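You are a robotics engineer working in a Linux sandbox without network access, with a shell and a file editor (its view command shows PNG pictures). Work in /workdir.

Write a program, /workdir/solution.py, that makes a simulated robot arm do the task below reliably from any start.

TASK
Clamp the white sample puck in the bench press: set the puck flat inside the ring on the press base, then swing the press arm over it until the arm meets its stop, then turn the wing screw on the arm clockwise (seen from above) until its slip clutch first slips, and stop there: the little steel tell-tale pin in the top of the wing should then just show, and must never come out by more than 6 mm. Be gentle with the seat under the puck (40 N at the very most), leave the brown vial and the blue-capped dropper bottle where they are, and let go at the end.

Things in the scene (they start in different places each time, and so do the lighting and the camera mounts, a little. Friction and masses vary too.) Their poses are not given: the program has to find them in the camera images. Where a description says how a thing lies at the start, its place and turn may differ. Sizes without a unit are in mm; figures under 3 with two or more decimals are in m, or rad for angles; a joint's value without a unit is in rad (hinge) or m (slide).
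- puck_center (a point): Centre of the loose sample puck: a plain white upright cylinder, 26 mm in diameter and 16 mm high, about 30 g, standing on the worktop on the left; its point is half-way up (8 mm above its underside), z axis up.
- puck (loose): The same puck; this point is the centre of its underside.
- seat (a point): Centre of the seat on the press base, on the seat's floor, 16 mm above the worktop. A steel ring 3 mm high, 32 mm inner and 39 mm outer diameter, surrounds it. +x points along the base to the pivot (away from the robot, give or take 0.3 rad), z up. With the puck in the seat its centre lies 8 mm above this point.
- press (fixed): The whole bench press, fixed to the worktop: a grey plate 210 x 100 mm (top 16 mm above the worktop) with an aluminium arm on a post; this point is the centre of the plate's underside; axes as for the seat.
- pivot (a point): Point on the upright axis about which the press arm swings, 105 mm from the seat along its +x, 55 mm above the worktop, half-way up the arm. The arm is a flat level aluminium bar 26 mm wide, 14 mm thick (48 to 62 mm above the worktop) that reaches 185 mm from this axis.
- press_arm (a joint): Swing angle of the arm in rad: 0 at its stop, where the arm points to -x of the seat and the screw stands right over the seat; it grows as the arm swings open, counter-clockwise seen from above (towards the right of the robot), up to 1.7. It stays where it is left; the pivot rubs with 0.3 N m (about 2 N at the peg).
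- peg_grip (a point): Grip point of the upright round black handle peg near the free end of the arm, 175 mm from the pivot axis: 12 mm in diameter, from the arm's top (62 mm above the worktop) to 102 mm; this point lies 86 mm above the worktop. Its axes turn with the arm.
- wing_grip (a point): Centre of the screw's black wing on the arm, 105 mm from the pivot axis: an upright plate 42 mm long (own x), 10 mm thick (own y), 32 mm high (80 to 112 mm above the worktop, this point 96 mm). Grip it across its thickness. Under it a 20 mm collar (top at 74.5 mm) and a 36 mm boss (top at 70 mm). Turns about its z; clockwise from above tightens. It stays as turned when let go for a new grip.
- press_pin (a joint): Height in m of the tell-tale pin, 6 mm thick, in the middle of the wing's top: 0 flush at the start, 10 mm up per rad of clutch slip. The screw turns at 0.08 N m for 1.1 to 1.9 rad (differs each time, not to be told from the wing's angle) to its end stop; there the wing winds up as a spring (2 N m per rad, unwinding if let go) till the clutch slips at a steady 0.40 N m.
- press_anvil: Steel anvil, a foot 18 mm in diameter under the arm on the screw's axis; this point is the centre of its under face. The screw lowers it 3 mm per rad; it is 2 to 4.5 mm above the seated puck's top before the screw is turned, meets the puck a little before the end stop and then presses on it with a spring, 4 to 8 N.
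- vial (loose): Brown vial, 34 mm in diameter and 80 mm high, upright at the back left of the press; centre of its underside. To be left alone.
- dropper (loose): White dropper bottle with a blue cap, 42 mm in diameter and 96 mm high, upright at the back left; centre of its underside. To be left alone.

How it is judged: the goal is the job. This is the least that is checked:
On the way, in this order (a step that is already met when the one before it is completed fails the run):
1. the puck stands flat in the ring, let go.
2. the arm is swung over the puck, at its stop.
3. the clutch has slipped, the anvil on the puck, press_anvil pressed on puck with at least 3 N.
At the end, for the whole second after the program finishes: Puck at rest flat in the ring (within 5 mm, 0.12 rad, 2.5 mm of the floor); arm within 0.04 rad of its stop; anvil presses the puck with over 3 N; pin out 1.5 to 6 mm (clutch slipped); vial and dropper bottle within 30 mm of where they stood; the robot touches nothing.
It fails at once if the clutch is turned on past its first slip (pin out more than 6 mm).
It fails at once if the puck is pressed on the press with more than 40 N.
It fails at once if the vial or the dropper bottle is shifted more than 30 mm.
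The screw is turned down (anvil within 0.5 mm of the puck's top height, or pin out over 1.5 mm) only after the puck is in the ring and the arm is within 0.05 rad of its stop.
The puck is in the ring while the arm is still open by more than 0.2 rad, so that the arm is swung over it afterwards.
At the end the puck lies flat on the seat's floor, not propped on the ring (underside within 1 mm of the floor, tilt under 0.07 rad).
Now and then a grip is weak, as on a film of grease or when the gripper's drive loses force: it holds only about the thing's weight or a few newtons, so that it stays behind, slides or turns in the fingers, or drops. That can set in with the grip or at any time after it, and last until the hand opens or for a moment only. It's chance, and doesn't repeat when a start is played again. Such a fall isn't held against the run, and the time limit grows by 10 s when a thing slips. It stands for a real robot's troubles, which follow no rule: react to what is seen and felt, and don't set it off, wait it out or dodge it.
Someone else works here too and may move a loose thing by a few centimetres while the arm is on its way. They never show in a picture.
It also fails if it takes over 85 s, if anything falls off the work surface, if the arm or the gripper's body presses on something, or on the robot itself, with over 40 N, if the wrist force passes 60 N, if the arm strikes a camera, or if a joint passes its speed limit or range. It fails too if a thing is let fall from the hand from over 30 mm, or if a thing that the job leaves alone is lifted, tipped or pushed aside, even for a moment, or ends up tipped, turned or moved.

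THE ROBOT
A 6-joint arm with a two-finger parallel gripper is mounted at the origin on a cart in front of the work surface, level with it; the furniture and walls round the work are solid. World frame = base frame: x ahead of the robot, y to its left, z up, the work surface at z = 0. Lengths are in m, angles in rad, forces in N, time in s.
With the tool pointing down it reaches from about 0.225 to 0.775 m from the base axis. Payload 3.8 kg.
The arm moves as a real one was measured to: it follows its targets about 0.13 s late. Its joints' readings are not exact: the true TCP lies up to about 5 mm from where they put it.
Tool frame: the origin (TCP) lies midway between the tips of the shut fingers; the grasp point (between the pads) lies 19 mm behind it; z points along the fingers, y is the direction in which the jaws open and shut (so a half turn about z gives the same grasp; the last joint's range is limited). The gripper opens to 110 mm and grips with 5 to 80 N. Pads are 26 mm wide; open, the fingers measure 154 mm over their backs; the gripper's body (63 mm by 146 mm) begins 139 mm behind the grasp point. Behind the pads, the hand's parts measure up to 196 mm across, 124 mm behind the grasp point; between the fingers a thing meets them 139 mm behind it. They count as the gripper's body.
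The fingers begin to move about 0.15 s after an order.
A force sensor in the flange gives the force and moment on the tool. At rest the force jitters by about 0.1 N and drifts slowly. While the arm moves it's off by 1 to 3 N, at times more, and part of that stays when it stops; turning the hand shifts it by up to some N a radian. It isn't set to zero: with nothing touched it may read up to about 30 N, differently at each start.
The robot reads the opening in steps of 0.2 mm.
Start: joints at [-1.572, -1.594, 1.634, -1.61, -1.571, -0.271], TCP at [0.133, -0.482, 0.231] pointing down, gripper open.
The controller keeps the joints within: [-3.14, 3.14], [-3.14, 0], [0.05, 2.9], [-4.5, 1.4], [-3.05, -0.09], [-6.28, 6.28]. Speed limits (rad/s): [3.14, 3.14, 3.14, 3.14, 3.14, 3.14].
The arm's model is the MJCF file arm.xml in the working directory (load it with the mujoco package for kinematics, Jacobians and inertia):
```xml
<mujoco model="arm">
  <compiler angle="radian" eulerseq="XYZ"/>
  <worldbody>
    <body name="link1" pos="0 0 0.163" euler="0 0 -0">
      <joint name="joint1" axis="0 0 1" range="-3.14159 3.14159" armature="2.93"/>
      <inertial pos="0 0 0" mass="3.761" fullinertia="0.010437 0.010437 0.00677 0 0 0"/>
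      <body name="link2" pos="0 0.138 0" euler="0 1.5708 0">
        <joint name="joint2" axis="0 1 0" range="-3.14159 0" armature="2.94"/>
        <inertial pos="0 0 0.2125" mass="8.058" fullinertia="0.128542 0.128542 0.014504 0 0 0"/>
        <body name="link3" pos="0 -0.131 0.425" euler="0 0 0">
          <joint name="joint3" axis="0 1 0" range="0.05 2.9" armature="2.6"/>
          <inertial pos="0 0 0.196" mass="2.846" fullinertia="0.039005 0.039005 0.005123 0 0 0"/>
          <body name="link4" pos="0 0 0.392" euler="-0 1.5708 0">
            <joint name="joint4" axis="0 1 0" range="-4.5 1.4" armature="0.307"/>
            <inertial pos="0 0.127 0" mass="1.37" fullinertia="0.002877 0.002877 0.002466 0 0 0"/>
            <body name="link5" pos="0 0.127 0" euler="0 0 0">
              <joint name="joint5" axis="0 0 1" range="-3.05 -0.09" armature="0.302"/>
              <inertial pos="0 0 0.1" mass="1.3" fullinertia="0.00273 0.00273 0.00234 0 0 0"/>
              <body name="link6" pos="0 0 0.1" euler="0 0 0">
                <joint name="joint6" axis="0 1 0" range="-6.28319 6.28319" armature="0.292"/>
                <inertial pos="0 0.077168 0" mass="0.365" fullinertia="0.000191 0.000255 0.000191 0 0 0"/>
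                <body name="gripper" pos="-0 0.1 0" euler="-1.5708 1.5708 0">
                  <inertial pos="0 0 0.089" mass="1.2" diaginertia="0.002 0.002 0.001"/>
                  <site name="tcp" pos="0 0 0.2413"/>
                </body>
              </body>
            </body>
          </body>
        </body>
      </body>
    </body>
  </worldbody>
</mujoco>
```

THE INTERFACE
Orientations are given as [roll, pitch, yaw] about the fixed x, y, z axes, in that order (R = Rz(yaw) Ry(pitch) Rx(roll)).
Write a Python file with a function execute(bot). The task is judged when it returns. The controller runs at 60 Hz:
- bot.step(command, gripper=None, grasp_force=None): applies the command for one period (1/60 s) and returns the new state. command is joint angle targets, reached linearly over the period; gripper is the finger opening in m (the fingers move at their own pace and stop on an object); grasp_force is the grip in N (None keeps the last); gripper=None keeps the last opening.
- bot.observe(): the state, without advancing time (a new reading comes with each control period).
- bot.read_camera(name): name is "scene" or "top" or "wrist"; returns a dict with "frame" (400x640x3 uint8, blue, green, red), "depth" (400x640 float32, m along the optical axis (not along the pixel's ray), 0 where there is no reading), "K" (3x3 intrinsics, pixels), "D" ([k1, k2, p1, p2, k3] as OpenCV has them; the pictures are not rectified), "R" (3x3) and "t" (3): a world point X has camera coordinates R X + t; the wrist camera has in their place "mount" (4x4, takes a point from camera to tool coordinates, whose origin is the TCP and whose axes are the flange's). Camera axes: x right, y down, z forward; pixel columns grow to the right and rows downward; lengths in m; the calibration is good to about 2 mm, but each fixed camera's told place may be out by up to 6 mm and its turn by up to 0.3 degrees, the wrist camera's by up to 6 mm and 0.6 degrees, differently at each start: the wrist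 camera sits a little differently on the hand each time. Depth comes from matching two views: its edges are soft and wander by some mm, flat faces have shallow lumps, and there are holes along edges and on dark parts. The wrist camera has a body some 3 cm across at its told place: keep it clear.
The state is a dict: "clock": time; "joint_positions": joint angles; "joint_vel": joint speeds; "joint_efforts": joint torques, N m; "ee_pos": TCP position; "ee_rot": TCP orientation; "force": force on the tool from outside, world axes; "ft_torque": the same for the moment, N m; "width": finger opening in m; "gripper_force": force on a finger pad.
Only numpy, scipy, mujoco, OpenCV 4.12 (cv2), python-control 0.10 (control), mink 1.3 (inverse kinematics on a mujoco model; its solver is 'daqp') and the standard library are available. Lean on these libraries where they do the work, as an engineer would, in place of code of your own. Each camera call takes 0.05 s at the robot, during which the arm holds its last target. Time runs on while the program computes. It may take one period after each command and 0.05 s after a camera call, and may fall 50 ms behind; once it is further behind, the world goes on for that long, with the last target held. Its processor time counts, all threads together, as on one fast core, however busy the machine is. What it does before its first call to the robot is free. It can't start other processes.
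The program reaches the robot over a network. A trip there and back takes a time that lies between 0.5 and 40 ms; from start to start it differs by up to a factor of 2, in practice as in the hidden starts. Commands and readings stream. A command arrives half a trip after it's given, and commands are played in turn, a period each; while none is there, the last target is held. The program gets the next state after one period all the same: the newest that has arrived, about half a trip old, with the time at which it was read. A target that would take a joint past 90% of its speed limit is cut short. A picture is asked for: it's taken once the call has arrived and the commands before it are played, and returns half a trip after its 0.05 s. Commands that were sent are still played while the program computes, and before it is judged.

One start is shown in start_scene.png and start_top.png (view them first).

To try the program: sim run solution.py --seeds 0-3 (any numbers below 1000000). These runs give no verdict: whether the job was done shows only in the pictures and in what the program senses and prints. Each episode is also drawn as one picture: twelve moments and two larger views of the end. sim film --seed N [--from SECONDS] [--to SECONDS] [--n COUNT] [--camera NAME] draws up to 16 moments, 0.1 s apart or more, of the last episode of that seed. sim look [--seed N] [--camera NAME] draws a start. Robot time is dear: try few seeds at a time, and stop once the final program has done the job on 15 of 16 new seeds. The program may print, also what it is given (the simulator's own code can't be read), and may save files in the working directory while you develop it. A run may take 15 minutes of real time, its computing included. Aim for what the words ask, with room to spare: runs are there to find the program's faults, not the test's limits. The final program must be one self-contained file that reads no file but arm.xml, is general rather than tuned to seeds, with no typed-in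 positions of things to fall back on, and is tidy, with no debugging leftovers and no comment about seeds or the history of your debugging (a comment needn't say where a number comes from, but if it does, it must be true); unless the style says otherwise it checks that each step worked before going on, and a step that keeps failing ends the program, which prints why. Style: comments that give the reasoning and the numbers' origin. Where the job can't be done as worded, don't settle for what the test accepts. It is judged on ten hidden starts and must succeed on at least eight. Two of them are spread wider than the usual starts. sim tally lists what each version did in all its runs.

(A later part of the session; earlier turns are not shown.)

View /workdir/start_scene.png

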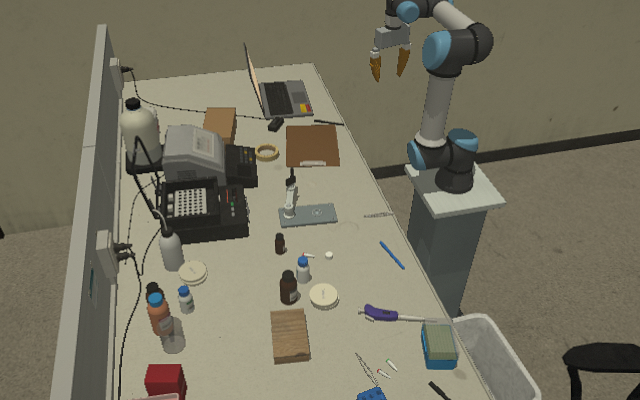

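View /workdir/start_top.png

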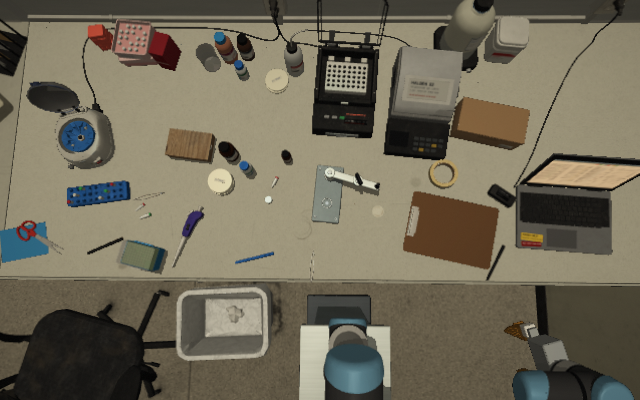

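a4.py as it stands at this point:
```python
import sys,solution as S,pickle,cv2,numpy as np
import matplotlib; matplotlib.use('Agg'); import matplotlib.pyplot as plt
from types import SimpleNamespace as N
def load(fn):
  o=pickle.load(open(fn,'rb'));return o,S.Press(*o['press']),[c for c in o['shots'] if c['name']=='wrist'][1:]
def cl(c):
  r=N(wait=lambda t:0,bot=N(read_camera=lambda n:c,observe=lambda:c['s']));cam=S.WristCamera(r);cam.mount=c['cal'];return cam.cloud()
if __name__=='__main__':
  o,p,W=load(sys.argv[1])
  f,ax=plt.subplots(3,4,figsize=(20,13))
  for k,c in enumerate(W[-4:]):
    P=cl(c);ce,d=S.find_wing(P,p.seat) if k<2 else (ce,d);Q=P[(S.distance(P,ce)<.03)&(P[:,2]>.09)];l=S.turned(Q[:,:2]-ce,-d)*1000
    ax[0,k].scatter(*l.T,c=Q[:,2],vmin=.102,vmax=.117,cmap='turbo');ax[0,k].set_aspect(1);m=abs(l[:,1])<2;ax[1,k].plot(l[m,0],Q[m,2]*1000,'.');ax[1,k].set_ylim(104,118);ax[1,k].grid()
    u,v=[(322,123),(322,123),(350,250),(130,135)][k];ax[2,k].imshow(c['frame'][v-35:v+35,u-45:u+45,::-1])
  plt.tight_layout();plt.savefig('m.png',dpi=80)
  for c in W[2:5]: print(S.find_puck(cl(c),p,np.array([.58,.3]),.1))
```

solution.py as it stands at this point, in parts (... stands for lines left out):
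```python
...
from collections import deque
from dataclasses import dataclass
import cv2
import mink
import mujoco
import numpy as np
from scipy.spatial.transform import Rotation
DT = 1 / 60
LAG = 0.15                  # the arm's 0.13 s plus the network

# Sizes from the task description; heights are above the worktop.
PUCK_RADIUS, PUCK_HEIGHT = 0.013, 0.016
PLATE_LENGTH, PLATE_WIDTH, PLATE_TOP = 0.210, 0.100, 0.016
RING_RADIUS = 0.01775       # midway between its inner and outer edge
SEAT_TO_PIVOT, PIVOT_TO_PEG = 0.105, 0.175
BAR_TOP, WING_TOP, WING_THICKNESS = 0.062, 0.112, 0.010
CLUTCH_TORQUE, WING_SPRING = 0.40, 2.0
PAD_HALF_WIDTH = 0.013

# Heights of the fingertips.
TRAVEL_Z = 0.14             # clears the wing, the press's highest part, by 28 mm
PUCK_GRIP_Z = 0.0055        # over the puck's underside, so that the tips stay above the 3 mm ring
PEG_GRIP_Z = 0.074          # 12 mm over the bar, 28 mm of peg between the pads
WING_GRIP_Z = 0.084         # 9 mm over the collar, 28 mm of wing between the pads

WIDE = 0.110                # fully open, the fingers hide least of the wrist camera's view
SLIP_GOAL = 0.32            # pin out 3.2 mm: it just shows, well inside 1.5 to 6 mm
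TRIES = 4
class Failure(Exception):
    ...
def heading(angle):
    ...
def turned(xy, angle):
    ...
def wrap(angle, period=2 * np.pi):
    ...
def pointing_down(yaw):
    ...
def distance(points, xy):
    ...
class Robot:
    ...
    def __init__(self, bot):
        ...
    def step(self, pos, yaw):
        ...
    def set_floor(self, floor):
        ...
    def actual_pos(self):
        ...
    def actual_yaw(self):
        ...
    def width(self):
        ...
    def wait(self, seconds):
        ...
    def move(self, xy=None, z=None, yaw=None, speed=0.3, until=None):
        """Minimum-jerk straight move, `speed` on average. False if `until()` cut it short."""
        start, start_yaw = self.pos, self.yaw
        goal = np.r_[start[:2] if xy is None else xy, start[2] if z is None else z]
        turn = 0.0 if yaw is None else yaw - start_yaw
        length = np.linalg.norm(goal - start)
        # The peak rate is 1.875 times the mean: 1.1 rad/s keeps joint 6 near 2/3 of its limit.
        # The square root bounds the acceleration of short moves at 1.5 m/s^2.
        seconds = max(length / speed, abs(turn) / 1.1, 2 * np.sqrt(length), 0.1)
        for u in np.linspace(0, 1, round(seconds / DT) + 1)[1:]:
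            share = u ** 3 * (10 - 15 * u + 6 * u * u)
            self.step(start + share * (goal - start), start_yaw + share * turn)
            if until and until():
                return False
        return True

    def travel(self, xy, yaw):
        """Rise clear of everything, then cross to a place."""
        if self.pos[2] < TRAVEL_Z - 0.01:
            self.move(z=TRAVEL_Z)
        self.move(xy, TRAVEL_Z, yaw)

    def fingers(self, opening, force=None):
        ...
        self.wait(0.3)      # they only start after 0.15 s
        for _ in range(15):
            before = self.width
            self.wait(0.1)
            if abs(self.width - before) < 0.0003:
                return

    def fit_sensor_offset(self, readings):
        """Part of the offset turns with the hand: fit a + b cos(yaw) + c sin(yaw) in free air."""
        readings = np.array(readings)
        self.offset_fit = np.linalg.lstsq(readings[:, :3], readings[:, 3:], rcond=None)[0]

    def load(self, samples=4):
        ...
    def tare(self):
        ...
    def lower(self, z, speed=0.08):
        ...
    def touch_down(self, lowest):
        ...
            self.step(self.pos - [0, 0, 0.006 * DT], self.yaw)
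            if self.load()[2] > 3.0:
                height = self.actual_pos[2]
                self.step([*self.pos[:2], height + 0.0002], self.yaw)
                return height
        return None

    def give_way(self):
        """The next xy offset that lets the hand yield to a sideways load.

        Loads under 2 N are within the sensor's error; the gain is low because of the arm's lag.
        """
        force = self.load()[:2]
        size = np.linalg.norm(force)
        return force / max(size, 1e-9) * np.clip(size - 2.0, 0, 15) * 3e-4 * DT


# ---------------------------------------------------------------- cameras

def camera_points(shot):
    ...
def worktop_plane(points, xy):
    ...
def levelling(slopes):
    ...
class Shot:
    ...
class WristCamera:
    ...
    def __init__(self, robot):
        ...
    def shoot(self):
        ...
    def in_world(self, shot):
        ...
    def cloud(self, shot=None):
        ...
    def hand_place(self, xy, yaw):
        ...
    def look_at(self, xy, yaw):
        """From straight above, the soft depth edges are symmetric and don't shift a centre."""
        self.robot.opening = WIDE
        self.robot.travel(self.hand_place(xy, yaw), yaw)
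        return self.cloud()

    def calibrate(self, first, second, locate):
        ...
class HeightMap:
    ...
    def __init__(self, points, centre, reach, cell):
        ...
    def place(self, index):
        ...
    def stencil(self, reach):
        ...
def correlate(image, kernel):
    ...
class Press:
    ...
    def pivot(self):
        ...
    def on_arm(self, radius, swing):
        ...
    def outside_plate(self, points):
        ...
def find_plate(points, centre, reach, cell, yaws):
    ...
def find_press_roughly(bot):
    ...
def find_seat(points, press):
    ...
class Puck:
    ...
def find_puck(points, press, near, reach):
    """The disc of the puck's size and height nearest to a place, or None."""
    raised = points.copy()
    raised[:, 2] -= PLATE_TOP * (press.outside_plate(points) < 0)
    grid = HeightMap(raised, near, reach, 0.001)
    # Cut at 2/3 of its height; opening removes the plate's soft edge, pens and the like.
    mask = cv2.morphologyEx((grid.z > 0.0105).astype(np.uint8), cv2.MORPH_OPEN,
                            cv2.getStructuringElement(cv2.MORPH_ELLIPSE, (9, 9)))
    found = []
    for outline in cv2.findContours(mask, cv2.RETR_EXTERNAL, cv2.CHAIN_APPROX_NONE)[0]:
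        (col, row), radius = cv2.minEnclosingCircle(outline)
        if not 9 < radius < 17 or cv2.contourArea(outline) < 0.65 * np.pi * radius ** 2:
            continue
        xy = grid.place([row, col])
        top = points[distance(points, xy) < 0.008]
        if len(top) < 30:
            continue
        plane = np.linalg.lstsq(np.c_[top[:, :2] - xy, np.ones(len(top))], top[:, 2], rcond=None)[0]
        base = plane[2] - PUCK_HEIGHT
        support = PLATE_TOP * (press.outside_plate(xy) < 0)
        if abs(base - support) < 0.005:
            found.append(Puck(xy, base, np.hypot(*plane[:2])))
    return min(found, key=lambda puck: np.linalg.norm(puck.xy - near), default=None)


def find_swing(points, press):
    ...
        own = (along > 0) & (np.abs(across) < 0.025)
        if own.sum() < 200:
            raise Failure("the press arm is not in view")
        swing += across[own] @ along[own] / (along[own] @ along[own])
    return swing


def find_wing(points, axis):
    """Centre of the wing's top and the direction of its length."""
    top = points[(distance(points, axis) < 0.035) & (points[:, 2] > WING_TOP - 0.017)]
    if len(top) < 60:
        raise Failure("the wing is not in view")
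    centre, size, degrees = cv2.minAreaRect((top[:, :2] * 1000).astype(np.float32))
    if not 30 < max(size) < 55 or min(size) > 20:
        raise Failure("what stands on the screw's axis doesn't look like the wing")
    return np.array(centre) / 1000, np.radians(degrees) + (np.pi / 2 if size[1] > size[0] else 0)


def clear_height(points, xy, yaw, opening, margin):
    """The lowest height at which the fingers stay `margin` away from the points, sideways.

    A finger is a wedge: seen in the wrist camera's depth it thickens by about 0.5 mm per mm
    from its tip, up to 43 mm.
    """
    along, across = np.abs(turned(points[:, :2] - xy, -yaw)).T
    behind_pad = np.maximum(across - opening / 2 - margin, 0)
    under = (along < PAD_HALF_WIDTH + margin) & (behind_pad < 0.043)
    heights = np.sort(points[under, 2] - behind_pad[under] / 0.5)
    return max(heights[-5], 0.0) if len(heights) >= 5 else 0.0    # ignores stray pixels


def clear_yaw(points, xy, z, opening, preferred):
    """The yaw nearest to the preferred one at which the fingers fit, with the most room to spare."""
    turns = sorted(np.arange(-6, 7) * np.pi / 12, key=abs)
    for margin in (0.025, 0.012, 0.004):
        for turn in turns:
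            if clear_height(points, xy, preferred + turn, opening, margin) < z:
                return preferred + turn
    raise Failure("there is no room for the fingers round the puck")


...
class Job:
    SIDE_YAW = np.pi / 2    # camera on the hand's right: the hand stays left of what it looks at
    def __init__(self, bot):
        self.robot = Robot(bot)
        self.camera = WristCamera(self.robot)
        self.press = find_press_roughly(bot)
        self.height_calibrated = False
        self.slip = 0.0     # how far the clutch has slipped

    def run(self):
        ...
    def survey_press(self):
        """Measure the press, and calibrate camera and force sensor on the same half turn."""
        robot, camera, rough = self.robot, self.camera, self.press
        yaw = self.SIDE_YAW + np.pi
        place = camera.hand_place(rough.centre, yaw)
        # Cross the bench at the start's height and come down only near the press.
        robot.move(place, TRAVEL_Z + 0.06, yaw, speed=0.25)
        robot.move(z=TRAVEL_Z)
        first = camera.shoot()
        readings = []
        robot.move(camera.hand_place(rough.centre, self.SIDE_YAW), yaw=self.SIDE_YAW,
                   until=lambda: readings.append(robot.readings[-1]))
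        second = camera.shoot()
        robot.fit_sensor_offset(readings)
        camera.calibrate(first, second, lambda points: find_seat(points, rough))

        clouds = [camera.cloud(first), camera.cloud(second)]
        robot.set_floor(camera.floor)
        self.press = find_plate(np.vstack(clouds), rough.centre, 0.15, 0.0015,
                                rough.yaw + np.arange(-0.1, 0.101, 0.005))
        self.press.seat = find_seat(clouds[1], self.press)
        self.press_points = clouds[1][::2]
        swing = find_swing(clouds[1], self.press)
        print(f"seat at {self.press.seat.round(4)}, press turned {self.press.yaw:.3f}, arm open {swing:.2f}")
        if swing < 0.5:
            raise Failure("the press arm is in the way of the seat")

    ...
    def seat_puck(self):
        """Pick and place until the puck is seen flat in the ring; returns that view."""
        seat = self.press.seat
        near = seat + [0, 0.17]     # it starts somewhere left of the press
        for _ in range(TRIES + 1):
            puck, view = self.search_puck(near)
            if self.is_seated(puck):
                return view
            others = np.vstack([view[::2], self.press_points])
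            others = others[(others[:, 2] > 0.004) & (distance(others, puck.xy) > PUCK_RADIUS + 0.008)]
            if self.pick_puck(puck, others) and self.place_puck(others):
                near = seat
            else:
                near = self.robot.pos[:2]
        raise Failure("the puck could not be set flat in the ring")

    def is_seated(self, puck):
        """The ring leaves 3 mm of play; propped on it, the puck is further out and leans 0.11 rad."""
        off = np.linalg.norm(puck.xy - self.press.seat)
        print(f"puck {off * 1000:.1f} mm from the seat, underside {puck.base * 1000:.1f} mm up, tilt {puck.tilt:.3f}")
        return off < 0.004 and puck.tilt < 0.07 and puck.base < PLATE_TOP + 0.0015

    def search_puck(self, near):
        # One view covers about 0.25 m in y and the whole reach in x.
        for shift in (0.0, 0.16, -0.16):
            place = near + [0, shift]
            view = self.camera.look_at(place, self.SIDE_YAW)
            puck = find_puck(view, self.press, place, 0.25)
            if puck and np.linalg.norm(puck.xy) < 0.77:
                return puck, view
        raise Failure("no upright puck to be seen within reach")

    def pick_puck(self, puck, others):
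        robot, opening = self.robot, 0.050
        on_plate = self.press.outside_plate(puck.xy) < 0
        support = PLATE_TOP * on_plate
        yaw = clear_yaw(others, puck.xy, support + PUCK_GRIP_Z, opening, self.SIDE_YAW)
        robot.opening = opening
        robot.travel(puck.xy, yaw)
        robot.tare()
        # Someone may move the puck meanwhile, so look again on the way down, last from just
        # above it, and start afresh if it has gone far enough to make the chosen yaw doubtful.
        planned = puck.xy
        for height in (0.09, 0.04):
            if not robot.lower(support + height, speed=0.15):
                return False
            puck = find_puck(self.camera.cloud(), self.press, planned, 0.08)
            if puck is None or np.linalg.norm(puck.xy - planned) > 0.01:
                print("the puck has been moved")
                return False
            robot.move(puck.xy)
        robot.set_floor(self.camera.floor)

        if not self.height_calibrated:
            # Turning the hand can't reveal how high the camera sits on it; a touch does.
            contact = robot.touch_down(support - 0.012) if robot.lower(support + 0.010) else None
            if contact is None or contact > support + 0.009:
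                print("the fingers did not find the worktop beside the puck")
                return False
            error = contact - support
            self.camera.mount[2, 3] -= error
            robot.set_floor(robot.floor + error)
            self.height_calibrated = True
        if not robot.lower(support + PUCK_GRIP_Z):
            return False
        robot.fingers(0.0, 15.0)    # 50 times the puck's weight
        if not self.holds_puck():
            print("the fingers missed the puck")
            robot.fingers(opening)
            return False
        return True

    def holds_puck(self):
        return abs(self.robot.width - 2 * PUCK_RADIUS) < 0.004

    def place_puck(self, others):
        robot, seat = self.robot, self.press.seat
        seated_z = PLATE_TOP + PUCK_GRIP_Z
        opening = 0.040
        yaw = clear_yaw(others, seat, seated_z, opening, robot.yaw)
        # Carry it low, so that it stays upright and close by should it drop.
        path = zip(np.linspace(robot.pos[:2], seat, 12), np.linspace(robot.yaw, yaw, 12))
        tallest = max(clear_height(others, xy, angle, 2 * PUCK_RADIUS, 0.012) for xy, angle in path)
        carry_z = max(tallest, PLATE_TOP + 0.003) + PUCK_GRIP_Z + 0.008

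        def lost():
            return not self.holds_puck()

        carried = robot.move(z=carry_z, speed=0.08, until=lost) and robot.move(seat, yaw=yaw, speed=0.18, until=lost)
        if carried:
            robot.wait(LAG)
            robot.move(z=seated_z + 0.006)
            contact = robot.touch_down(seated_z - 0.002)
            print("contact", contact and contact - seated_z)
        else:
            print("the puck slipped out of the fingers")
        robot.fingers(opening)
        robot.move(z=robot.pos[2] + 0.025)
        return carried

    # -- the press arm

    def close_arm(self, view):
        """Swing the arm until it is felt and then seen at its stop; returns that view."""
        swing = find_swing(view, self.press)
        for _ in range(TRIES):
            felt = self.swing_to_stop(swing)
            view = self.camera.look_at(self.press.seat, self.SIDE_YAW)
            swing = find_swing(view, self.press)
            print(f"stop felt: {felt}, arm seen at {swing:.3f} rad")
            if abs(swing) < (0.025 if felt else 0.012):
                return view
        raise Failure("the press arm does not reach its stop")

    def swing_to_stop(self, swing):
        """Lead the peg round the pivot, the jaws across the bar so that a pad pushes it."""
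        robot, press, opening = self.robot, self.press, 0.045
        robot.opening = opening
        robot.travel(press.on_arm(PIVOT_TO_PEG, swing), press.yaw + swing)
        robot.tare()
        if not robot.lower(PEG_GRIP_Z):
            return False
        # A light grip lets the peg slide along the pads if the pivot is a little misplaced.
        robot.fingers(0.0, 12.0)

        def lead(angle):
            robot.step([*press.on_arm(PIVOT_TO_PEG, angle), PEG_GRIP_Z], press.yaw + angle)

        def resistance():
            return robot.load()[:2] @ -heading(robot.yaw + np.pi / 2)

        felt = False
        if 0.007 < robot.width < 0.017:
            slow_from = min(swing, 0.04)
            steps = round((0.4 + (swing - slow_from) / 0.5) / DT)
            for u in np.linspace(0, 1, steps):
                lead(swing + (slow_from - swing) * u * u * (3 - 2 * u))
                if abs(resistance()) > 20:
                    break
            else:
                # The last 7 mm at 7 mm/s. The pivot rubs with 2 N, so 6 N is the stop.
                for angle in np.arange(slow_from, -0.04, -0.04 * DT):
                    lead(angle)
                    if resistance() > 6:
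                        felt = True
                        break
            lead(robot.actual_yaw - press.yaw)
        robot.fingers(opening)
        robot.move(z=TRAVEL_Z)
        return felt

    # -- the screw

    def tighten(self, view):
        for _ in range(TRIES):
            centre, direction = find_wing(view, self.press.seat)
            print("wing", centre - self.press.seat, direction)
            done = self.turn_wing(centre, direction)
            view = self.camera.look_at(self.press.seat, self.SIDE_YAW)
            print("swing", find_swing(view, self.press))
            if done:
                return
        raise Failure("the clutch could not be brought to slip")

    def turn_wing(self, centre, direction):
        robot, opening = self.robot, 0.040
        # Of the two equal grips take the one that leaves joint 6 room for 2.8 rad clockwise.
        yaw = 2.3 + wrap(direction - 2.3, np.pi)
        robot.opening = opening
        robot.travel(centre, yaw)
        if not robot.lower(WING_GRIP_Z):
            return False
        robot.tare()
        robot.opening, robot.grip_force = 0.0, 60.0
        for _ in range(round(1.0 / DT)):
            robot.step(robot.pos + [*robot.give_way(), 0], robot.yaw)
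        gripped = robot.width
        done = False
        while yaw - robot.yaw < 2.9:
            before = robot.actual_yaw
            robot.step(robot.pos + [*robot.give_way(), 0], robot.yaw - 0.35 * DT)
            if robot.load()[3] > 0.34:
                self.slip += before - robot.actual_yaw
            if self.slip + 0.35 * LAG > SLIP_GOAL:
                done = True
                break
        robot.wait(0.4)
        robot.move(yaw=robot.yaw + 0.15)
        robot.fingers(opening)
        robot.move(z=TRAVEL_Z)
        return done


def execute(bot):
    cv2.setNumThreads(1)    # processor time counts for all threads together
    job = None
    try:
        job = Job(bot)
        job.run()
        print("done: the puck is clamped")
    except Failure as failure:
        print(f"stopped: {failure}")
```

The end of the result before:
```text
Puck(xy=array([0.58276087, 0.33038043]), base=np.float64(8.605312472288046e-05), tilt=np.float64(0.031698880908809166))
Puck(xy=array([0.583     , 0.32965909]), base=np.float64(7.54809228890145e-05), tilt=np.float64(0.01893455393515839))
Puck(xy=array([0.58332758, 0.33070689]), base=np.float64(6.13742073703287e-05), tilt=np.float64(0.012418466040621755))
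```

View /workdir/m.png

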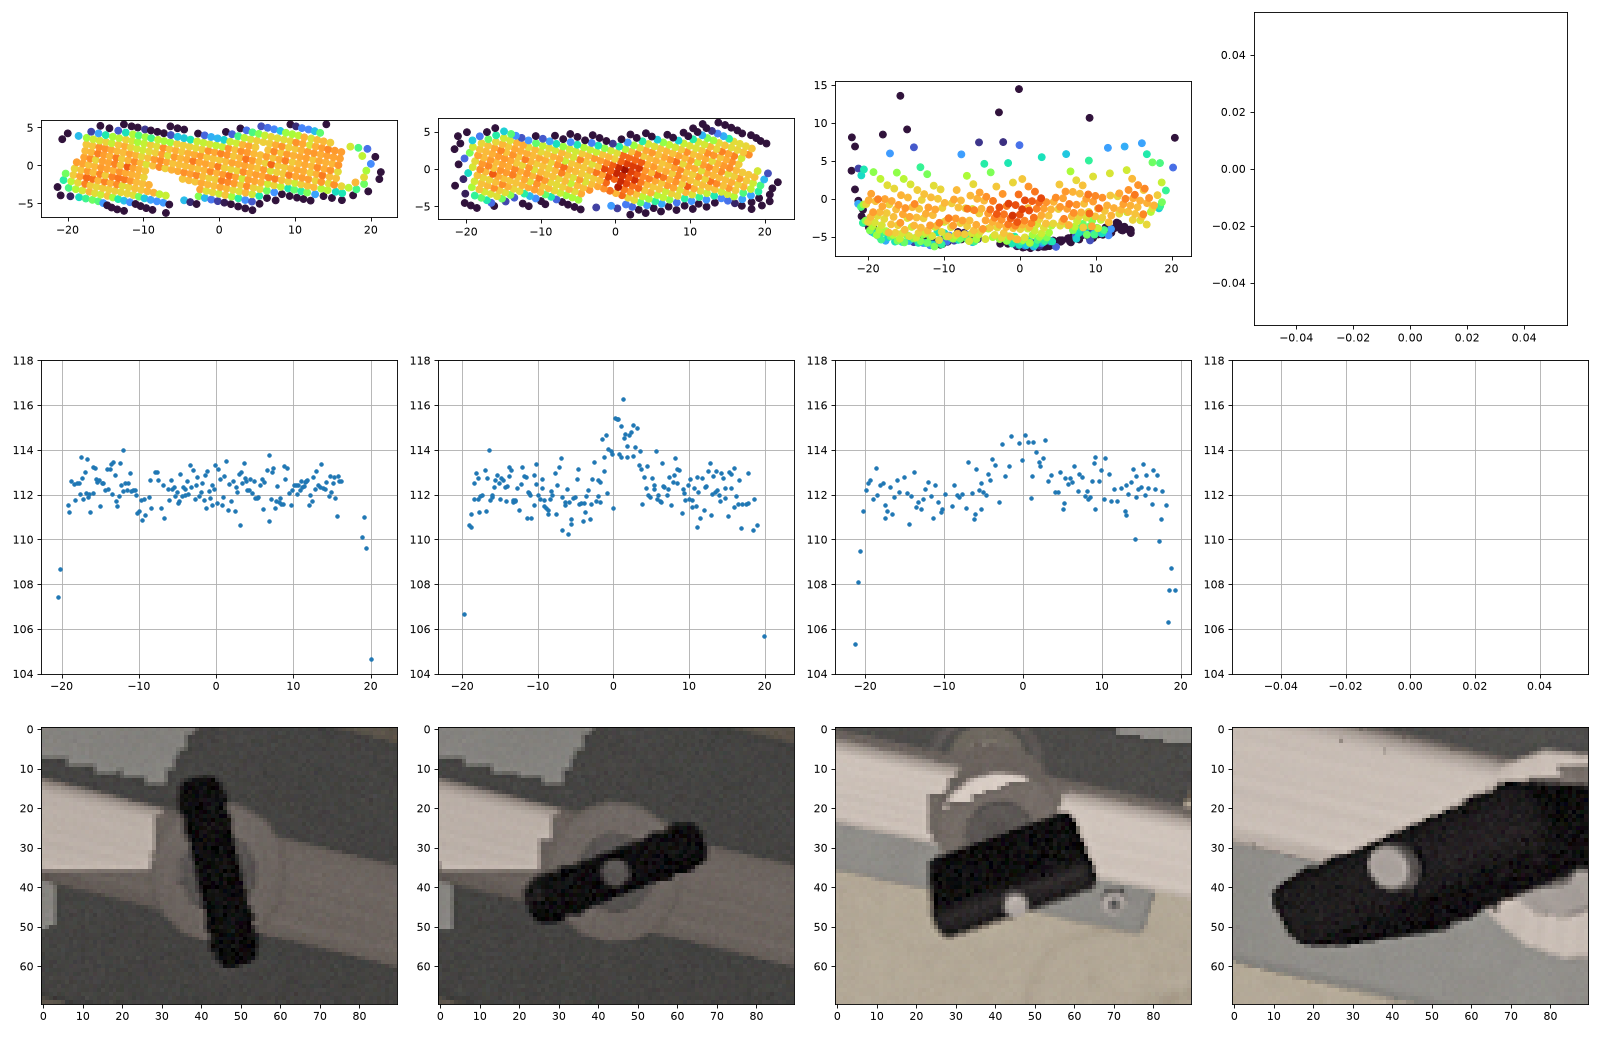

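```bash
cd /workdir; python - <<'E'
s=open('solution.py').read()
def rep(a,b):
    global s
    assert s.count(a)==1,a
    s=s.replace(a,b)
def between(a,b,new):
    global s
    i=s.index(a);j=s.index(b,i);s=s[:i]+new+s[j:]
rep("BAR_TOP, WING_TOP, WING_THICKNESS = 0.062, 0.112, 0.010\nCLUTCH_TORQUE, WING_SPRING = 0.40, 2.0\nPAD_HALF_WIDTH = 0.013\n",
"""BAR_TOP, WING_TOP = 0.062, 0.112
PEG_DIAMETER, WING_THICKNESS = 0.012, 0.010
CLUTCH_TORQUE, WING_SPRING = 0.40, 2.0      # N m, N m per rad
PIN_RISE = 0.010            # per rad of slip
PAD_HALF_WIDTH = 0.013
""")
rep("TRIES = 4\n","SLIP_MOST = 0.52            # never ask for more than this in all: the limit is 0.6\nREACH = 0.75                # of the 0.775 the arm has with the tool down\nTRIES = 4\n")
rep("2 * np.sqrt(length), 0.1)","2 * np.sqrt(length), np.sqrt(abs(turn)), 0.1)")
rep("The square root bounds the acceleration of short moves at 1.5 m/s^2.","The square roots keep short moves under 1.5 m/s^2 and 6 rad/s^2.")
between("    def travel(self","    def fit_sensor_offset",'''    def travel(self, xy, yaw, opening):
        """Rise clear of everything, then cross to a place while the fingers take an opening."""
        if self.pos[2] < TRAVEL_Z - 0.01:
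            self.move(z=TRAVEL_Z)
        self.opening = opening
        self.move(xy, TRAVEL_Z, yaw)

    def release(self, opening):
        self.opening = opening
        self.wait(0.5)      # 0.15 s until the fingers start, the rest to part

    def grip(self, size, force, comply=False):
        """Close at 60 mm/s, so as not to strike the thing. True if something of that size is held."""
        self.grip_force = force
        ramp = np.arange(self.opening, size - 0.008, -0.06 * DT)
        for self.opening in np.r_[ramp, np.zeros(round(0.45 / DT))]:
            self.step(self.pos + comply * self.give_way(), self.yaw)
        return self.holds(size)

    def holds(self, size):
        """The soft fingers read 2 to 4 mm less than the size of what they grip."""
        return size - 0.007 < self.width < size + 0.002

''')
between("    def give_way","\n\n# ------",'''    def give_way(self):
        """The shift, for one period, with which the hand yields to the force on it.

        Forces under 2 N are within the sensor's error; the gain is low because of the arm's lag.
        """
        force = self.load()[:3]
        return np.clip(force - np.clip(force, -2.0, 2.0), -15, 15) * 3e-4 * DT
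''')
rep('''        self.robot.opening = WIDE
        self.robot.travel(self.hand_place(xy, yaw), yaw)
''','''        place = self.hand_place(xy, yaw)
        self.robot.travel(place * min(1.0, REACH / np.linalg.norm(place)), yaw, WIDE)
''')
between("def find_wing","def clear_height",'''def find_wing(points, axis):
    """Direction of the wing's length, and how far its pin stands out (None if it can't be seen)."""
    top = points[(distance(points, axis) < 0.03) & (points[:, 2] > WING_TOP - 0.015)]
    if len(top) < 60:
        raise Failure("the wing is not in view")
    spread, axes = np.linalg.eigh(np.cov(top[:, :2].T))
    if spread[1] < 4 * spread[0]:
        raise Failure("what stands on the screw's axis doesn't look like the wing")
    direction = np.arctan2(axes[1, 1], axes[0, 1])

    # Along the crest, clear of the soft edges, compare the highest 3 mm near the axis with the rest.
    along, across = turned(top[:, :2] - axis, -direction).T
    crest = np.abs(across - np.median(across)) < 0.0018
    shoulders = top[crest & (np.abs(along) > 0.007) & (np.abs(along) < 0.016), 2]
    patches = [top[crest & (np.abs(along - at) < 0.0015), 2] for at in np.linspace(-0.002, 0.002, 5)]
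    if len(shoulders) < 15 or min(map(len, patches)) < 5:
        return direction, None
    return direction, max(map(np.mean, patches)) - np.median(shoulders)


''')
rep("        self.slip = 0.0     # how far the clutch has slipped\n","        self.tall_things = None     # points of the press arm and its surroundings\n")
rep("self.press_points = clouds[1][::2]","self.tall_things = clouds[1][clouds[1][:, 2] > 0.03]")
between("            others = np.vstack","            if self.pick_puck",'''            # Obstacles: whatever stands on the worktop, less the puck and its smeared outline.
            others = view[(view[:, 2] > 0.004) & (distance(view, puck.xy) > 2 * PUCK_RADIUS)]
            others = np.vstack([others, self.tall_things])
''')
rep('''"""The ring leaves 3 mm of play; propped on it, the puck is further out and leans 0.11 rad."""''','''"""The ring leaves 3 mm of play. Propped on it, the puck's middle is 1.5 mm up and it leans 0.11 rad."""''')
rep("off < 0.004 and puck.tilt < 0.07 and puck.base < PLATE_TOP + 0.0015","off < 0.0045 and puck.tilt < 0.09 and puck.base < PLATE_TOP + 0.001")
rep("place, 0.25)\n            if puck and np.linalg.norm(puck.xy) < 0.77:","place, 0.3)\n            if puck and np.linalg.norm(puck.xy) < REACH:")
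rep("        if abs(base - support) < 0.005:\n            found.append(Puck(xy, base, np.hypot(*plane[:2])))","        tilt = np.hypot(*plane[:2])\n        if abs(base - support) < 0.005 and tilt < 0.35:\n            found.append(Puck(xy, base, tilt))")
rep('''    turns = sorted(np.arange(-6, 7) * np.pi / 12, key=abs)
    for margin in (0.025, 0.012, 0.004):
''','''    # Within 3 mm of the tips' height, the ring and the depth's noise would pass for obstacles.
    points = points[(points[:, 2] > z + 0.003) & (distance(points, xy) < 0.12)]
    turns = sorted(np.arange(-12, 13) * np.pi / 24, key=abs)
    for margin in (0.025, 0.012, 0.004, 0.0):
''')
between("    def pick_puck","\n\ndef execute",'''    def pick_puck(self, puck, others):
        robot, opening = self.robot, 0.050
        support = PLATE_TOP * (self.press.outside_plate(puck.xy) < 0)
        yaw = clear_yaw(others, puck.xy, support + PUCK_GRIP_Z, opening, self.SIDE_YAW)
        robot.travel(puck.xy, yaw, opening)
        robot.tare()
        # Someone may move the puck meanwhile, so look again on the way down, last from just
        # above it, and start afresh if it has gone far enough to make the chosen yaw doubtful.
        planned = puck.xy
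        for height in (0.08, 0.032):
            if not robot.lower(support + height):
                return False
            puck = find_puck(self.camera.cloud(), self.press, planned, 0.08)
            if puck is None or np.linalg.norm(puck.xy - planned) > 0.01:
                print("the puck has been moved")
                return False
            robot.move(puck.xy)
        robot.set_floor(self.camera.floor)

        if not self.height_calibrated:
            # Turning the hand can't reveal how high the camera sits on it; a touch does.
            contact = robot.touch_down(support - 0.012) if robot.lower(support + 0.010, 0.03) else None
            if contact is None or contact > support + 0.009:
                print("the fingers did not find the worktop beside the puck")
                return False
            error = contact - support
            self.camera.mount[2, 3] -= error
            robot.set_floor(robot.floor + error)
            self.height_calibrated = True
            robot.move(z=support + PUCK_GRIP_Z)
        elif not robot.lower(max(support, puck.base) + PUCK_GRIP_Z, 0.03):
            return False
        if not robot.grip(2 * PUCK_RADIUS, 15.0):   # 50 times its weight
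            print("the fingers missed the puck")
            robot.release(opening)
            return False
        return True

    def place_puck(self, others):
        robot, seat, opening = self.robot, self.press.seat, 0.040
        seated_z = PLATE_TOP + PUCK_GRIP_Z
        yaw = clear_yaw(others, seat, seated_z, opening, robot.yaw)
        # Carry it low, so that it stays upright and close by should it drop.
        path = zip(np.linspace(robot.pos[:2], seat, 12), np.linspace(robot.yaw, yaw, 12))
        tallest = max(clear_height(others, xy, angle, 2 * PUCK_RADIUS, 0.012) for xy, angle in path)
        carry_z = max(tallest, PLATE_TOP + 0.003) + PUCK_GRIP_Z + 0.008

        def lost():
            return not robot.holds(2 * PUCK_RADIUS)

        carried = (robot.move(z=carry_z, until=lost)
                   and robot.move(seat, yaw=yaw, speed=0.18, until=lost)
                   and robot.move(z=seated_z + 0.007, speed=0.02, until=lost))
        if not carried:
            print("the puck slipped out of the fingers")
        elif robot.touch_down(seated_z - 0.002) is None:
            print("no contact felt at the seat")
        robot.release(opening)
        return carried

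    # -- the press arm

    def close_arm(self, view):
        """Swing the arm until it is seen at its stop; returns that view."""
        swing = find_swing(view, self.press)
        for _ in range(TRIES):
            felt = self.swing_to_stop(swing)
            view = self.camera.look_at(self.press.seat, self.SIDE_YAW)
            swing = find_swing(view, self.press)
            print(f"stop {'felt' if felt else 'not felt'}, arm seen at {swing:.3f} rad")
            # The camera reads the angle to about 0.01 rad; without the touch, ask more of it.
            if abs(swing) < (0.025 if felt else 0.012):
                return view
        raise Failure("the press arm does not reach its stop")

    def swing_to_stop(self, swing):
        """Take the peg, the jaws across the bar so that a pad pushes it. True if the stop was felt."""
        robot, press, opening = self.robot, self.press, 0.045
        robot.travel(press.on_arm(PIVOT_TO_PEG, swing), press.yaw + swing, opening)
        robot.tare()
        if not robot.lower(PEG_GRIP_Z):
            return False
        # 15 N is well over the push needed, yet lets the peg slide along the pads if it must.
        felt = robot.grip(PEG_DIAMETER, 15.0) and self.lead_peg(swing)
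        robot.release(opening)
        return felt

    def lead_peg(self, swing):
        """Follow the peg's arc, yielding along the bar and in height, where the pivot rules."""
        robot, press = self.robot, self.press
        slow_from = min(swing, 0.04)
        u = np.linspace(0, 1, round((0.4 + (swing - slow_from) / 0.5) / DT))
        angles = np.r_[swing + (slow_from - swing) * u * u * (3 - 2 * u),
                       np.arange(slow_from, -0.04, -0.04 * DT)]     # the last part at 7 mm/s
        radius, z = PIVOT_TO_PEG, PEG_GRIP_Z
        for angle in angles:
            yaw, shift = press.yaw + angle, robot.give_way()
            radius, z = radius - shift[:2] @ heading(yaw), z + shift[2]
            robot.step([*press.on_arm(radius, angle), z], yaw)
            if not robot.holds(PEG_DIAMETER):
                print("the grip on the peg gave way")
                return False
            # The pivot rubs with 2 N and the sensor errs by up to 3 N in motion.
            resistance = -robot.load()[:2] @ heading(yaw + np.pi / 2)
            if resistance > (6.0 if angle < slow_from else 15.0):
                robot.step(robot.actual_pos, robot.actual_yaw)      # take back what the lag would add
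                return angle < slow_from
        return False

    # -- the screw

    def tighten(self, view):
        """Turn the wing until the slip that was felt and the pin that is seen both say enough."""
        direction, _ = find_wing(view, self.press.seat)
        felt = slip = 0.0
        for _ in range(TRIES + 1):
            felt += self.turn_wing(direction, min(SLIP_GOAL - slip, SLIP_MOST - felt))
            view = self.camera.look_at(self.press.seat, self.SIDE_YAW)
            direction, pin = find_wing(np.vstack([view, self.camera.cloud()]), self.press.seat)
            swing = find_swing(view, self.press)
            print(f"slip felt {felt:.2f} rad, pin {'hidden' if pin is None else f'seen {pin * 1000:.1f} mm out'}, "
                  f"arm at {swing:.3f} rad")
            if abs(swing) > 0.035:
                raise Failure("the press arm left its stop while the screw was turned")
            slip = felt if pin is None else (felt + max(pin, 0) / PIN_RISE) / 2
            if slip > 0.22:
                return
            if felt > SLIP_MOST - 0.05:
                raise Failure("the clutch was felt to slip but its pin doesn't show")
        raise Failure("the clutch could not be brought to slip")

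    def turn_wing(self, direction, wanted):
        """One grip on the wing, turning it for a `wanted` slip. Returns the slip that was felt."""
        robot, opening = self.robot, 0.040
        # Of the two equal grips take one that leaves joint 6 room for the whole turn.
        robot.travel(self.press.seat, 2.0 + wrap(direction - 2.0, np.pi), opening)
        robot.tare()
        if not robot.lower(WING_GRIP_Z):
            return 0.0
        robot.tare()
        # 60 N across 26 mm pads holds 1.5 N m by shape alone, four times the clutch's moment.
        slip = self.wind(wanted) if robot.grip(WING_THICKNESS, 60.0, comply=True) else 0.0
        # Ease the wing's spring, stopping short of turning the screw back.
        robot.move(yaw=robot.yaw + np.clip(robot.load()[3] - 0.08, 0, 0.3) / WING_SPRING)
        robot.release(opening)
        return slip

    def wind(self, wanted):
        """Turn clockwise and count the angle turned under the clutch's moment.

        The count starts at 0.26 N m, about midway between the free screw and the clutch, so that
        a sensor error can hardly fake or hide it; the wind-up from there to 0.40 is deducted.
        """
        robot, rate, threshold = self.robot, 0.35, 0.26
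        wind_up = (CLUTCH_TORQUE - threshold) / WING_SPRING
        start, gripped, loaded = robot.yaw, robot.width, 0.0
        coasting = 0        # the hand goes on for a lag's time after its target has stopped
        while coasting < 2 * LAG / DT:
            before = robot.actual_yaw
            robot.step(robot.pos + robot.give_way(), robot.yaw - (0 if coasting else rate * DT))
            moment = robot.load()[3]
            if moment > threshold:
                loaded += before - robot.actual_yaw
            if coasting or loaded > 0 and loaded - wind_up + rate * LAG > wanted:
                coasting += 1
            elif robot.width > gripped + 0.0015:    # the wing has twisted 0.06 rad in the jaws
                print("the grip on the wing gave way")
                coasting = 1
            elif moment > 1.6 * CLUTCH_TORQUE or start - robot.yaw > 2.7:
                # 1.9 rad to the end stop, 0.2 of wind-up and the slip come to less than that.
                robot.release(0.040)
                raise Failure("the screw jams or finds no end stop")
        return max(loaded - wind_up, 0.0)
''')
rep("""    job = None
    try:
        job = Job(bot)
        job.run()
""","""    try:
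        Job(bot).run()
""")
open('solution.py','w').write(s)
h=open('harness.py').read()
h=h[:h.index('def EXTRA')]+'EXTRA=None\n'
open('harness.py','w').write(h)
E
python -c "
from a4 import *
o,p,W=load('d/r_16034981.pk')
for c in W[6:8]: print(S.find_wing(cl(c),p.seat))
o=pickle.load(open('d/p1.pk','rb'));c=o['v'][3];c['cal']=c['mount'];P=cl(c);m=(P[:,0]>.7)&(P[:,0]<.85)&(P[:,1]>.36)&(P[:,1]<.5);print(np.sort(P[m,2])[-30:], P[m][P[m,2].argmax()])
"
cat solution.py harness.py > dev.py; sim run dev.py --seeds 1-4
```

```text
(np.float64(1.7898121529016195), np.float64(4.652131143363658e-05))
(np.float64(-2.8018370752542823), np.float64(0.00241852144445924))
[0.11822599 0.11832968 0.11835633 0.11838085 0.1184394  0.11848061
 0.11848676 0.11851231 0.11853954 0.11857793 0.11861289 0.11865007
 0.1187122  0.11872776 0.11876647 0.11879363 0.11879996 0.11893385
 0.1189716  0.11900402 0.1190088  0.11904014 0.11907425 0.11911457
 0.11931247 0.11939317 0.11949028 0.11951022 0.11965426 0.11975111] [0.75938866 0.43685905 0.11975111]
seed 1: ran (45.58 s, 0.99 s of it while the program computed)
  peaks (forces smoothed over 0.04 s; joint_speed as a share of its limit): {'wrist_N': 8.34, 'joint_speed': 0.71}
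  printed:
    [7.7] seat at [0.5667 0.1348], press turned 0.185, arm open 1.09
    [8.9] puck 122.0 mm from the seat, underside 0.0 mm up, tilt 0.018
    [21.6] puck 1.1 mm from the seat, underside 15.8 mm up, tilt 0.035
    [31.4] stop felt, arm seen at 0.000 rad
    [44.2] slip felt 0.32 rad, pin seen 2.7 mm out, arm at -0.000 rad
    [44.2] done: the puck is clamped
    d/r_16315317.pk
seed 2: ran (44.88 s, 1.04 s of it while the program computed)
  peaks (forces smoothed over 0.04 s; joint_speed as a share of its limit): {'wrist_N': 9.09, 'joint_speed': 0.72}; upsets: ['puck was moved 19 mm at 6.0 s']
  printed:
    [7.5] seat at [0.515  0.0374], press turned -0.210, arm open 1.21
    [8.7] puck 189.8 mm from the seat, underside 0.2 mm up, tilt 0.069
    [21.4] puck 1.2 mm from the seat, underside 16.0 mm up, tilt 0.027
    [31.6] stop felt, arm seen at 0.004 rad
    [43.5] slip felt 0.32 rad, pin seen 3.0 mm out, arm at 0.004 rad
    [43.5] done: the puck is clamped
    d/r_16316203.pk
seed 3: ran (47.03 s, 1.42 s of it while the program computed)
  peaks (forces smoothed over 0.04 s; joint_speed as a share of its limit): {'wrist_N': 7.7, 'joint_speed': 0.71}; upsets: ['puck was moved 25 mm at 8.3 s']
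  printed:
    [7.8] seat at [0.5045 0.0399], press turned 0.010, arm open 0.99
    [9.1] puck 403.0 mm from the seat, underside -0.1 mm up, tilt 0.041
    [23.5] puck 0.8 mm from the seat, underside 16.1 mm up, tilt 0.042
    [33.0] stop felt, arm seen at 0.001 rad
    [45.6] slip felt 0.32 rad, pin seen 2.3 mm out, arm at 0.000 rad
    [45.6] done: the puck is clamped
    d/r_16315681.pk
seed 4: ran (47.24 s, 1.19 s of it while the program computed)
  peaks (forces smoothed over 0.04 s; joint_speed as a share of its limit): {'wrist_N': 8.65, 'joint_speed': 0.71}
  printed:
    [7.6] seat at [0.4976 0.0256], press turned -0.205, arm open 1.20
    [8.8] puck 414.1 mm from the seat, underside 0.0 mm up, tilt 0.041
    [22.5] puck 0.6 mm from the seat, underside 16.0 mm up, tilt 0.034
    [32.8] stop felt, arm seen at 0.003 rad
    [45.8] slip felt 0.32 rad, pin seen 2.6 mm out, arm at 0.003 rad
    [45.8] done: the puck is clamped
    d/r_16319023.pk
seed 1 drawn, picture: /workdir/pics/film_16_1.png
seed 2 drawn, picture: /workdir/pics/film_16_2.png
seed 3 drawn, picture: /workdir/pics/film_16_3.png
seed 4 drawn, picture: /workdir/pics/film_16_4.png
4 run
```

```bash
cd /workdir; sim run dev.py --seeds 5-12 | grep -v drawn
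```

```text
seed 5: ran (46.48 s, 1.02 s of it while the program computed)
  peaks (forces smoothed over 0.04 s; joint_speed as a share of its limit): {'wrist_N': 9.14, 'joint_speed': 0.7}
  printed:
    [7.5] seat at [ 0.6044 -0.0613], press turned -0.120, arm open 0.96
    [8.7] puck 417.7 mm from the seat, underside 0.0 mm up, tilt 0.014
    [22.6] puck 1.4 mm from the seat, underside 15.7 mm up, tilt 0.046
    [32.4] stop felt, arm seen at -0.006 rad
    [45.1] slip felt 0.32 rad, pin seen 2.5 mm out, arm at -0.009 rad
    [45.1] done: the puck is clamped
    d/r_16406827.pk
seed 6: ran (47.88 s, 1.4 s of it while the program computed)
  peaks (forces smoothed over 0.04 s; joint_speed as a share of its limit): {'wrist_N': 8.79, 'joint_speed': 0.7}
  printed:
    [7.8] seat at [ 0.5596 -0.0512], press turned -0.075, arm open 1.36
    [9.0] puck 375.4 mm from the seat, underside -0.1 mm up, tilt 0.005
    [23.8] puck 0.8 mm from the seat, underside 15.8 mm up, tilt 0.009
    [34.4] stop felt, arm seen at 0.000 rad
    [46.5] slip felt 0.32 rad, pin seen 2.5 mm out, arm at -0.001 rad
    [46.5] done: the puck is clamped
    d/r_16407166.pk
seed 7: ran (45.13 s, 1.08 s of it while the program computed)
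  peaks (forces smoothed over 0.04 s; joint_speed as a share of its limit): {'wrist_N': 9.02, 'joint_speed': 0.71}
  printed:
    [7.5] seat at [0.5468 0.0712], press turned -0.140, arm open 1.08
    [8.7] puck 172.0 mm from the seat, underside 0.2 mm up, tilt 0.045
    [21.6] puck 1.1 mm from the seat, underside 15.9 mm up, tilt 0.025
    [31.8] stop felt, arm seen at -0.005 rad
    [43.6] slip felt 0.32 rad, pin seen 2.6 mm out, arm at -0.004 rad
    [43.6] done: the puck is clamped
    d/r_16405373.pk
seed 8: ran (45.61 s, 1.09 s of it while the program computed)
  peaks (forces smoothed over 0.04 s; joint_speed as a share of its limit): {'wrist_N': 9.84, 'joint_speed': 0.73}; upsets: ['puck was moved 16 mm at 5.2 s']
  printed:
    [7.5] seat at [0.438  0.0351], press turned 0.110, arm open 1.30
    [8.7] puck 125.9 mm from the seat, underside 0.0 mm up, tilt 0.008
    [21.3] puck 1.5 mm from the seat, underside 16.0 mm up, tilt 0.025
    [31.5] stop felt, arm seen at 0.003 rad
    [44.2] slip felt 0.32 rad, pin seen 2.6 mm out, arm at 0.001 rad
    [44.2] done: the puck is clamped
    d/r_16406820.pk
seed 9: ran (45.82 s, 1.87 s of it while the program computed)
  peaks (forces smoothed over 0.04 s; joint_speed as a share of its limit): {'wrist_N': 8.69, 'joint_speed': 0.71}; upsets: ['puck was moved 22 mm at 6.5 s']
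  printed:
    [8.1] seat at [0.5531 0.0485], press turned 0.110, arm open 1.26
    [9.3] puck 191.6 mm from the seat, underside 0.2 mm up, tilt 0.040
    [22.4] puck 1.6 mm from the seat, underside 16.0 mm up, tilt 0.033
    [32.6] stop felt, arm seen at 0.002 rad
    [44.3] slip felt 0.32 rad, pin seen 2.5 mm out, arm at 0.003 rad
    [44.3] done: the puck is clamped
    d/r_16470355.pk
seed 10: ran (47.9 s, 1.02 s of it while the program computed)
  peaks (forces smoothed over 0.04 s; joint_speed as a share of its limit): {'wrist_N': 8.39, 'joint_speed': 0.7}
  printed:
    [7.7] seat at [ 0.4808 -0.1106], press turned -0.175, arm open 1.16
    [8.8] puck 426.3 mm from the seat, underside -0.2 mm up, tilt 0.022
    [20.6] no contact felt at the seat
    [22.7] puck 0.5 mm from the seat, underside 16.0 mm up, tilt 0.032
    [32.9] stop felt, arm seen at 0.000 rad
    [46.5] slip felt 0.32 rad, pin seen 2.3 mm out, arm at -0.002 rad
    [46.5] done: the puck is clamped
    d/r_16478314.pk
seed 11: ran (46.38 s, 1.38 s of it while the program computed)
  peaks (forces smoothed over 0.04 s; joint_speed as a share of its limit): {'wrist_N': 7.92, 'joint_speed': 0.7}
  printed:
    [7.7] seat at [ 0.6112 -0.0483], press turned -0.235, arm open 1.03
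    [10.1] puck 377.5 mm from the seat, underside -0.3 mm up, tilt 0.014
    [23.4] puck 1.3 mm from the seat, underside 16.1 mm up, tilt 0.039
    [33.4] stop felt, arm seen at 0.000 rad
    [45.0] slip felt 0.32 rad, pin seen 2.4 mm out, arm at 0.003 rad
    [45.0] done: the puck is clamped
    d/r_16477845.pk
seed 12: ran (46.88 s, 1.23 s of it while the program computed)
  peaks (forces smoothed over 0.04 s; joint_speed as a share of its limit): {'wrist_N': 8.42, 'joint_speed': 0.7}
  printed:
    [7.7] seat at [0.5887 0.0085], press turned -0.165, arm open 1.10
    [8.9] puck 221.3 mm from the seat, underside 0.3 mm up, tilt 0.022
    [22.2] puck 1.0 mm from the seat, underside 16.0 mm up, tilt 0.060
    [32.2] stop felt, arm seen at 0.002 rad
    [45.5] slip felt 0.32 rad, pin seen 2.6 mm out, arm at 0.000 rad
    [45.5] done: the puck is clamped
    d/r_16482798.pk
8 run
```

```bash
cd /workdir; python - <<'E'
import pickle,numpy as np,glob
for f in sorted(glob.glob('d/r_*')):
    L=pickle.load(open(f,'rb'))['log'];fl=np.array([s['floor'] for s in L]);print(f,(fl[np.r_[0,np.nonzero(np.diff(fl))[0]+1]]*1000).round(1))
s=open('solution.py').read()
def rep(a,b):
    global s
    assert s.count(a)==1,a
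    s=s.replace(a,b)
rep("        self.tall_things = None ","        self.press_floor = 0.0      # Robot.floor at the press; it differs by some mm across the bench\n        self.tall_things = None ")
rep("        robot.set_floor(camera.floor)\n        self.press =","        self.press_floor = camera.floor\n        robot.set_floor(self.press_floor)\n        self.press =")
rep("            robot.set_floor(robot.floor + error)\n","            self.press_floor += error\n            robot.set_floor(robot.floor + error)\n")
rep("        seated_z = PLATE_TOP + PUCK_GRIP_Z\n","        robot.set_floor(self.press_floor)\n        seated_z = PLATE_TOP + PUCK_GRIP_Z\n")
rep("touch_down(seated_z - 0.002)","touch_down(seated_z - 0.003)")
rep("        robot, press, opening = self.robot, self.press, 0.045\n","        robot, press, opening = self.robot, self.press, 0.045\n        robot.set_floor(self.press_floor)\n")
open('solution.py','w').write(s)
E
cat > faults.py <<'E'

_st={}
_step0=_Rec.step
def _once(k,cond,t):
    if k not in _st and cond: _st[k]=t; print('INJECT',k)
    return k in _st
def _step(s,q,gripper=None,grasp_force=None):
    if not s.log: _st.clear()
    if _J and s.log:
        j=_J[0];r=j.robot;t=r.state['clock'];shut=gripper==0
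        puck=shut and r.pos[2]<.05; peg=shut and .06<r.pos[2] and grasp_force<30; wing=shut and grasp_force>30
        def active(k,cond,dur=99):
            if not _once(k,cond,t): return False
            if not shut: _st[k]=-1e3
            return t-_st[k]<dur
        if 'edge' in F and active('edge',puck and j.press.outside_plate(r.actual_pos)<EDGE,.15): gripper=.032
        if 'behind' in F and active('behind',puck and r.pos[2]>.008,.4): gripper=.029
        if 'peg' in F and active('peg',peg and r.yaw-j.press.yaw<.6): gripper=.03
        if 'wingfree' in F and active('wingfree',wing and r.load()[3]>.06): grasp_force=5
        if 'wingslip' in F:
            if wing and r.load()[3]>.38: _st.setdefault('t',t)
            if active('wingslip',wing and t-_st.get('t',1e3)>.3,DUR): grasp_force=5
    return _step0(s,q,gripper,grasp_force)
_Rec.step=_step
if 'off' in F:
    _pp=Job.place_puck
    def _pp2(self,o):
        if 'off' in _st: return _pp(self,o)
        _st['off']=0; s=self.press.seat; self.press.seat=s+[.004,.0045]
        try: return _pp(self,o)
        finally: self.press.seat=s
    Job.place_puck=_pp2
E
mk(){ (cat solution.py harness.py; echo "$2"; cat faults.py) > $1; }
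mk f1.py "F=['edge','wingslip'];EDGE=0.012;DUR=99"; mk f2.py "F=['behind','peg','wingfree']"; mk f3.py "F=['off','wingslip'];DUR=.3"
sim run f1.py --seeds 13;sim run f2.py --seeds 14;sim run f3.py --seeds 15
```

```text
d/r_16034981.pk [0.  3.6 4.  3.2]
d/r_16315317.pk [0.  3.8 3.4 2.6]
d/r_16315681.pk [0.  4.7 4.9 2.9]
d/r_16316203.pk [0.  0.9 1.3 2.8]
d/r_16319023.pk [ 0.  -0.7 -0.7  3.1]
d/r_16405373.pk [0.  3.9 3.3 2.3]
d/r_16406820.pk [0.  2.4 2.6 2.3]
d/r_16406827.pk [0.  0.9 0.6 2.9]
d/r_16407166.pk [0.  7.5 7.6 3.1]
d/r_16470355.pk [0.  4.4 4.  2.3]
d/r_16477845.pk [ 0.  -0.3 -0.4  2.6]
d/r_16478314.pk [ 0.  -0.   0.   2.8]
d/r_16482798.pk [0.  6.6 6.5 2.9]
seed 13: ran (59.68 s, 1.15 s of it while the program computed)
  peaks (forces smoothed over 0.04 s; joint_speed as a share of its limit): {'wrist_N': 9.79, 'joint_speed': 0.71}; upsets: ['puck was moved 32 mm at 8.0 s']
  printed:
    [7.5] seat at [ 0.4666 -0.0009], press turned -0.130, arm open 1.00
    [8.7] puck 367.6 mm from the seat, underside 0.1 mm up, tilt 0.012
    [18.4] INJECT edge
    [18.6] the puck slipped out of the fingers
    [20.7] puck 6.4 mm from the seat, underside 17.9 mm up, tilt 0.191
    [29.7] puck 0.6 mm from the seat, underside 16.0 mm up, tilt 0.041
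    [39.6] stop felt, arm seen at -0.000 rad
    [46.9] INJECT wingslip
    [47.0] the grip on the wing gave way
    [50.2] slip felt 0.12 rad, pin seen 1.6 mm out, arm at -0.003 rad
    [58.2] slip felt 0.30 rad, pin seen 3.0 mm out, arm at -0.003 rad
    [58.2] done: the puck is clamped
    d/r_16615835.pk
seed 13 drawn, picture: /workdir/pics/film_25_13.png
1 run
seed 14: ran (65.58 s, 1.6 s of it while the program computed)
  peaks (forces smoothed over 0.04 s; joint_speed as a share of its limit): {'wrist_N': 8.45, 'joint_speed': 0.71}
  printed:
    [7.6] seat at [0.5189 0.0483], press turned 0.145, arm open 1.21
    [8.9] puck 285.6 mm from the seat, underside -0.2 mm up, tilt 0.028
    [16.3] INJECT behind
    [16.6] the puck slipped out of the fingers
    [18.7] puck 285.1 mm from the seat, underside -0.0 mm up, tilt 0.045
    [29.9] puck 0.7 mm from the seat, underside 15.9 mm up, tilt 0.021
    [34.6] INJECT peg
    [34.8] the grip on the peg gave way
    [37.1] stop not felt, arm seen at 0.526 rad
    [45.8] stop felt, arm seen at 0.004 rad
    [49.2] INJECT wingfree
    [49.3] the grip on the wing gave way
    [52.0] slip felt 0.00 rad, pin seen 0.2 mm out, arm at 0.003 rad
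    [64.1] slip felt 0.31 rad, pin seen 2.1 mm out, arm at 0.004 rad
    [64.1] done: the puck is clamped
    d/r_16718105.pk
seed 14 drawn, picture: /workdir/pics/film_26_14.png
1 run
seed 15: ran (64.79 s, 1.53 s of it while the program computed)
  peaks (forces smoothed over 0.04 s; joint_speed as a share of its limit): {'wrist_N': 8.48, 'joint_speed': 0.71}
  printed:
    [7.7] seat at [0.5155 0.0852], press turned -0.230, arm open 1.19
    [8.9] puck 289.6 mm from the seat, underside -0.1 mm up, tilt 0.027
    [22.5] puck 5.3 mm from the seat, underside 17.5 mm up, tilt 0.124
    [31.5] puck 0.5 mm from the seat, underside 15.7 mm up, tilt 0.018
    [41.7] stop felt, arm seen at 0.003 rad
    [50.8] INJECT wingslip
    [50.9] the grip on the wing gave way
    [54.5] slip felt 0.12 rad, pin seen 1.2 mm out, arm at 0.003 rad
    [63.3] slip felt 0.32 rad, pin seen 2.5 mm out, arm at 0.003 rad
    [63.3] done: the puck is clamped
    d/r_16820165.pk
seed 15 drawn, picture: /workdir/pics/film_27_15.png
1 run
```

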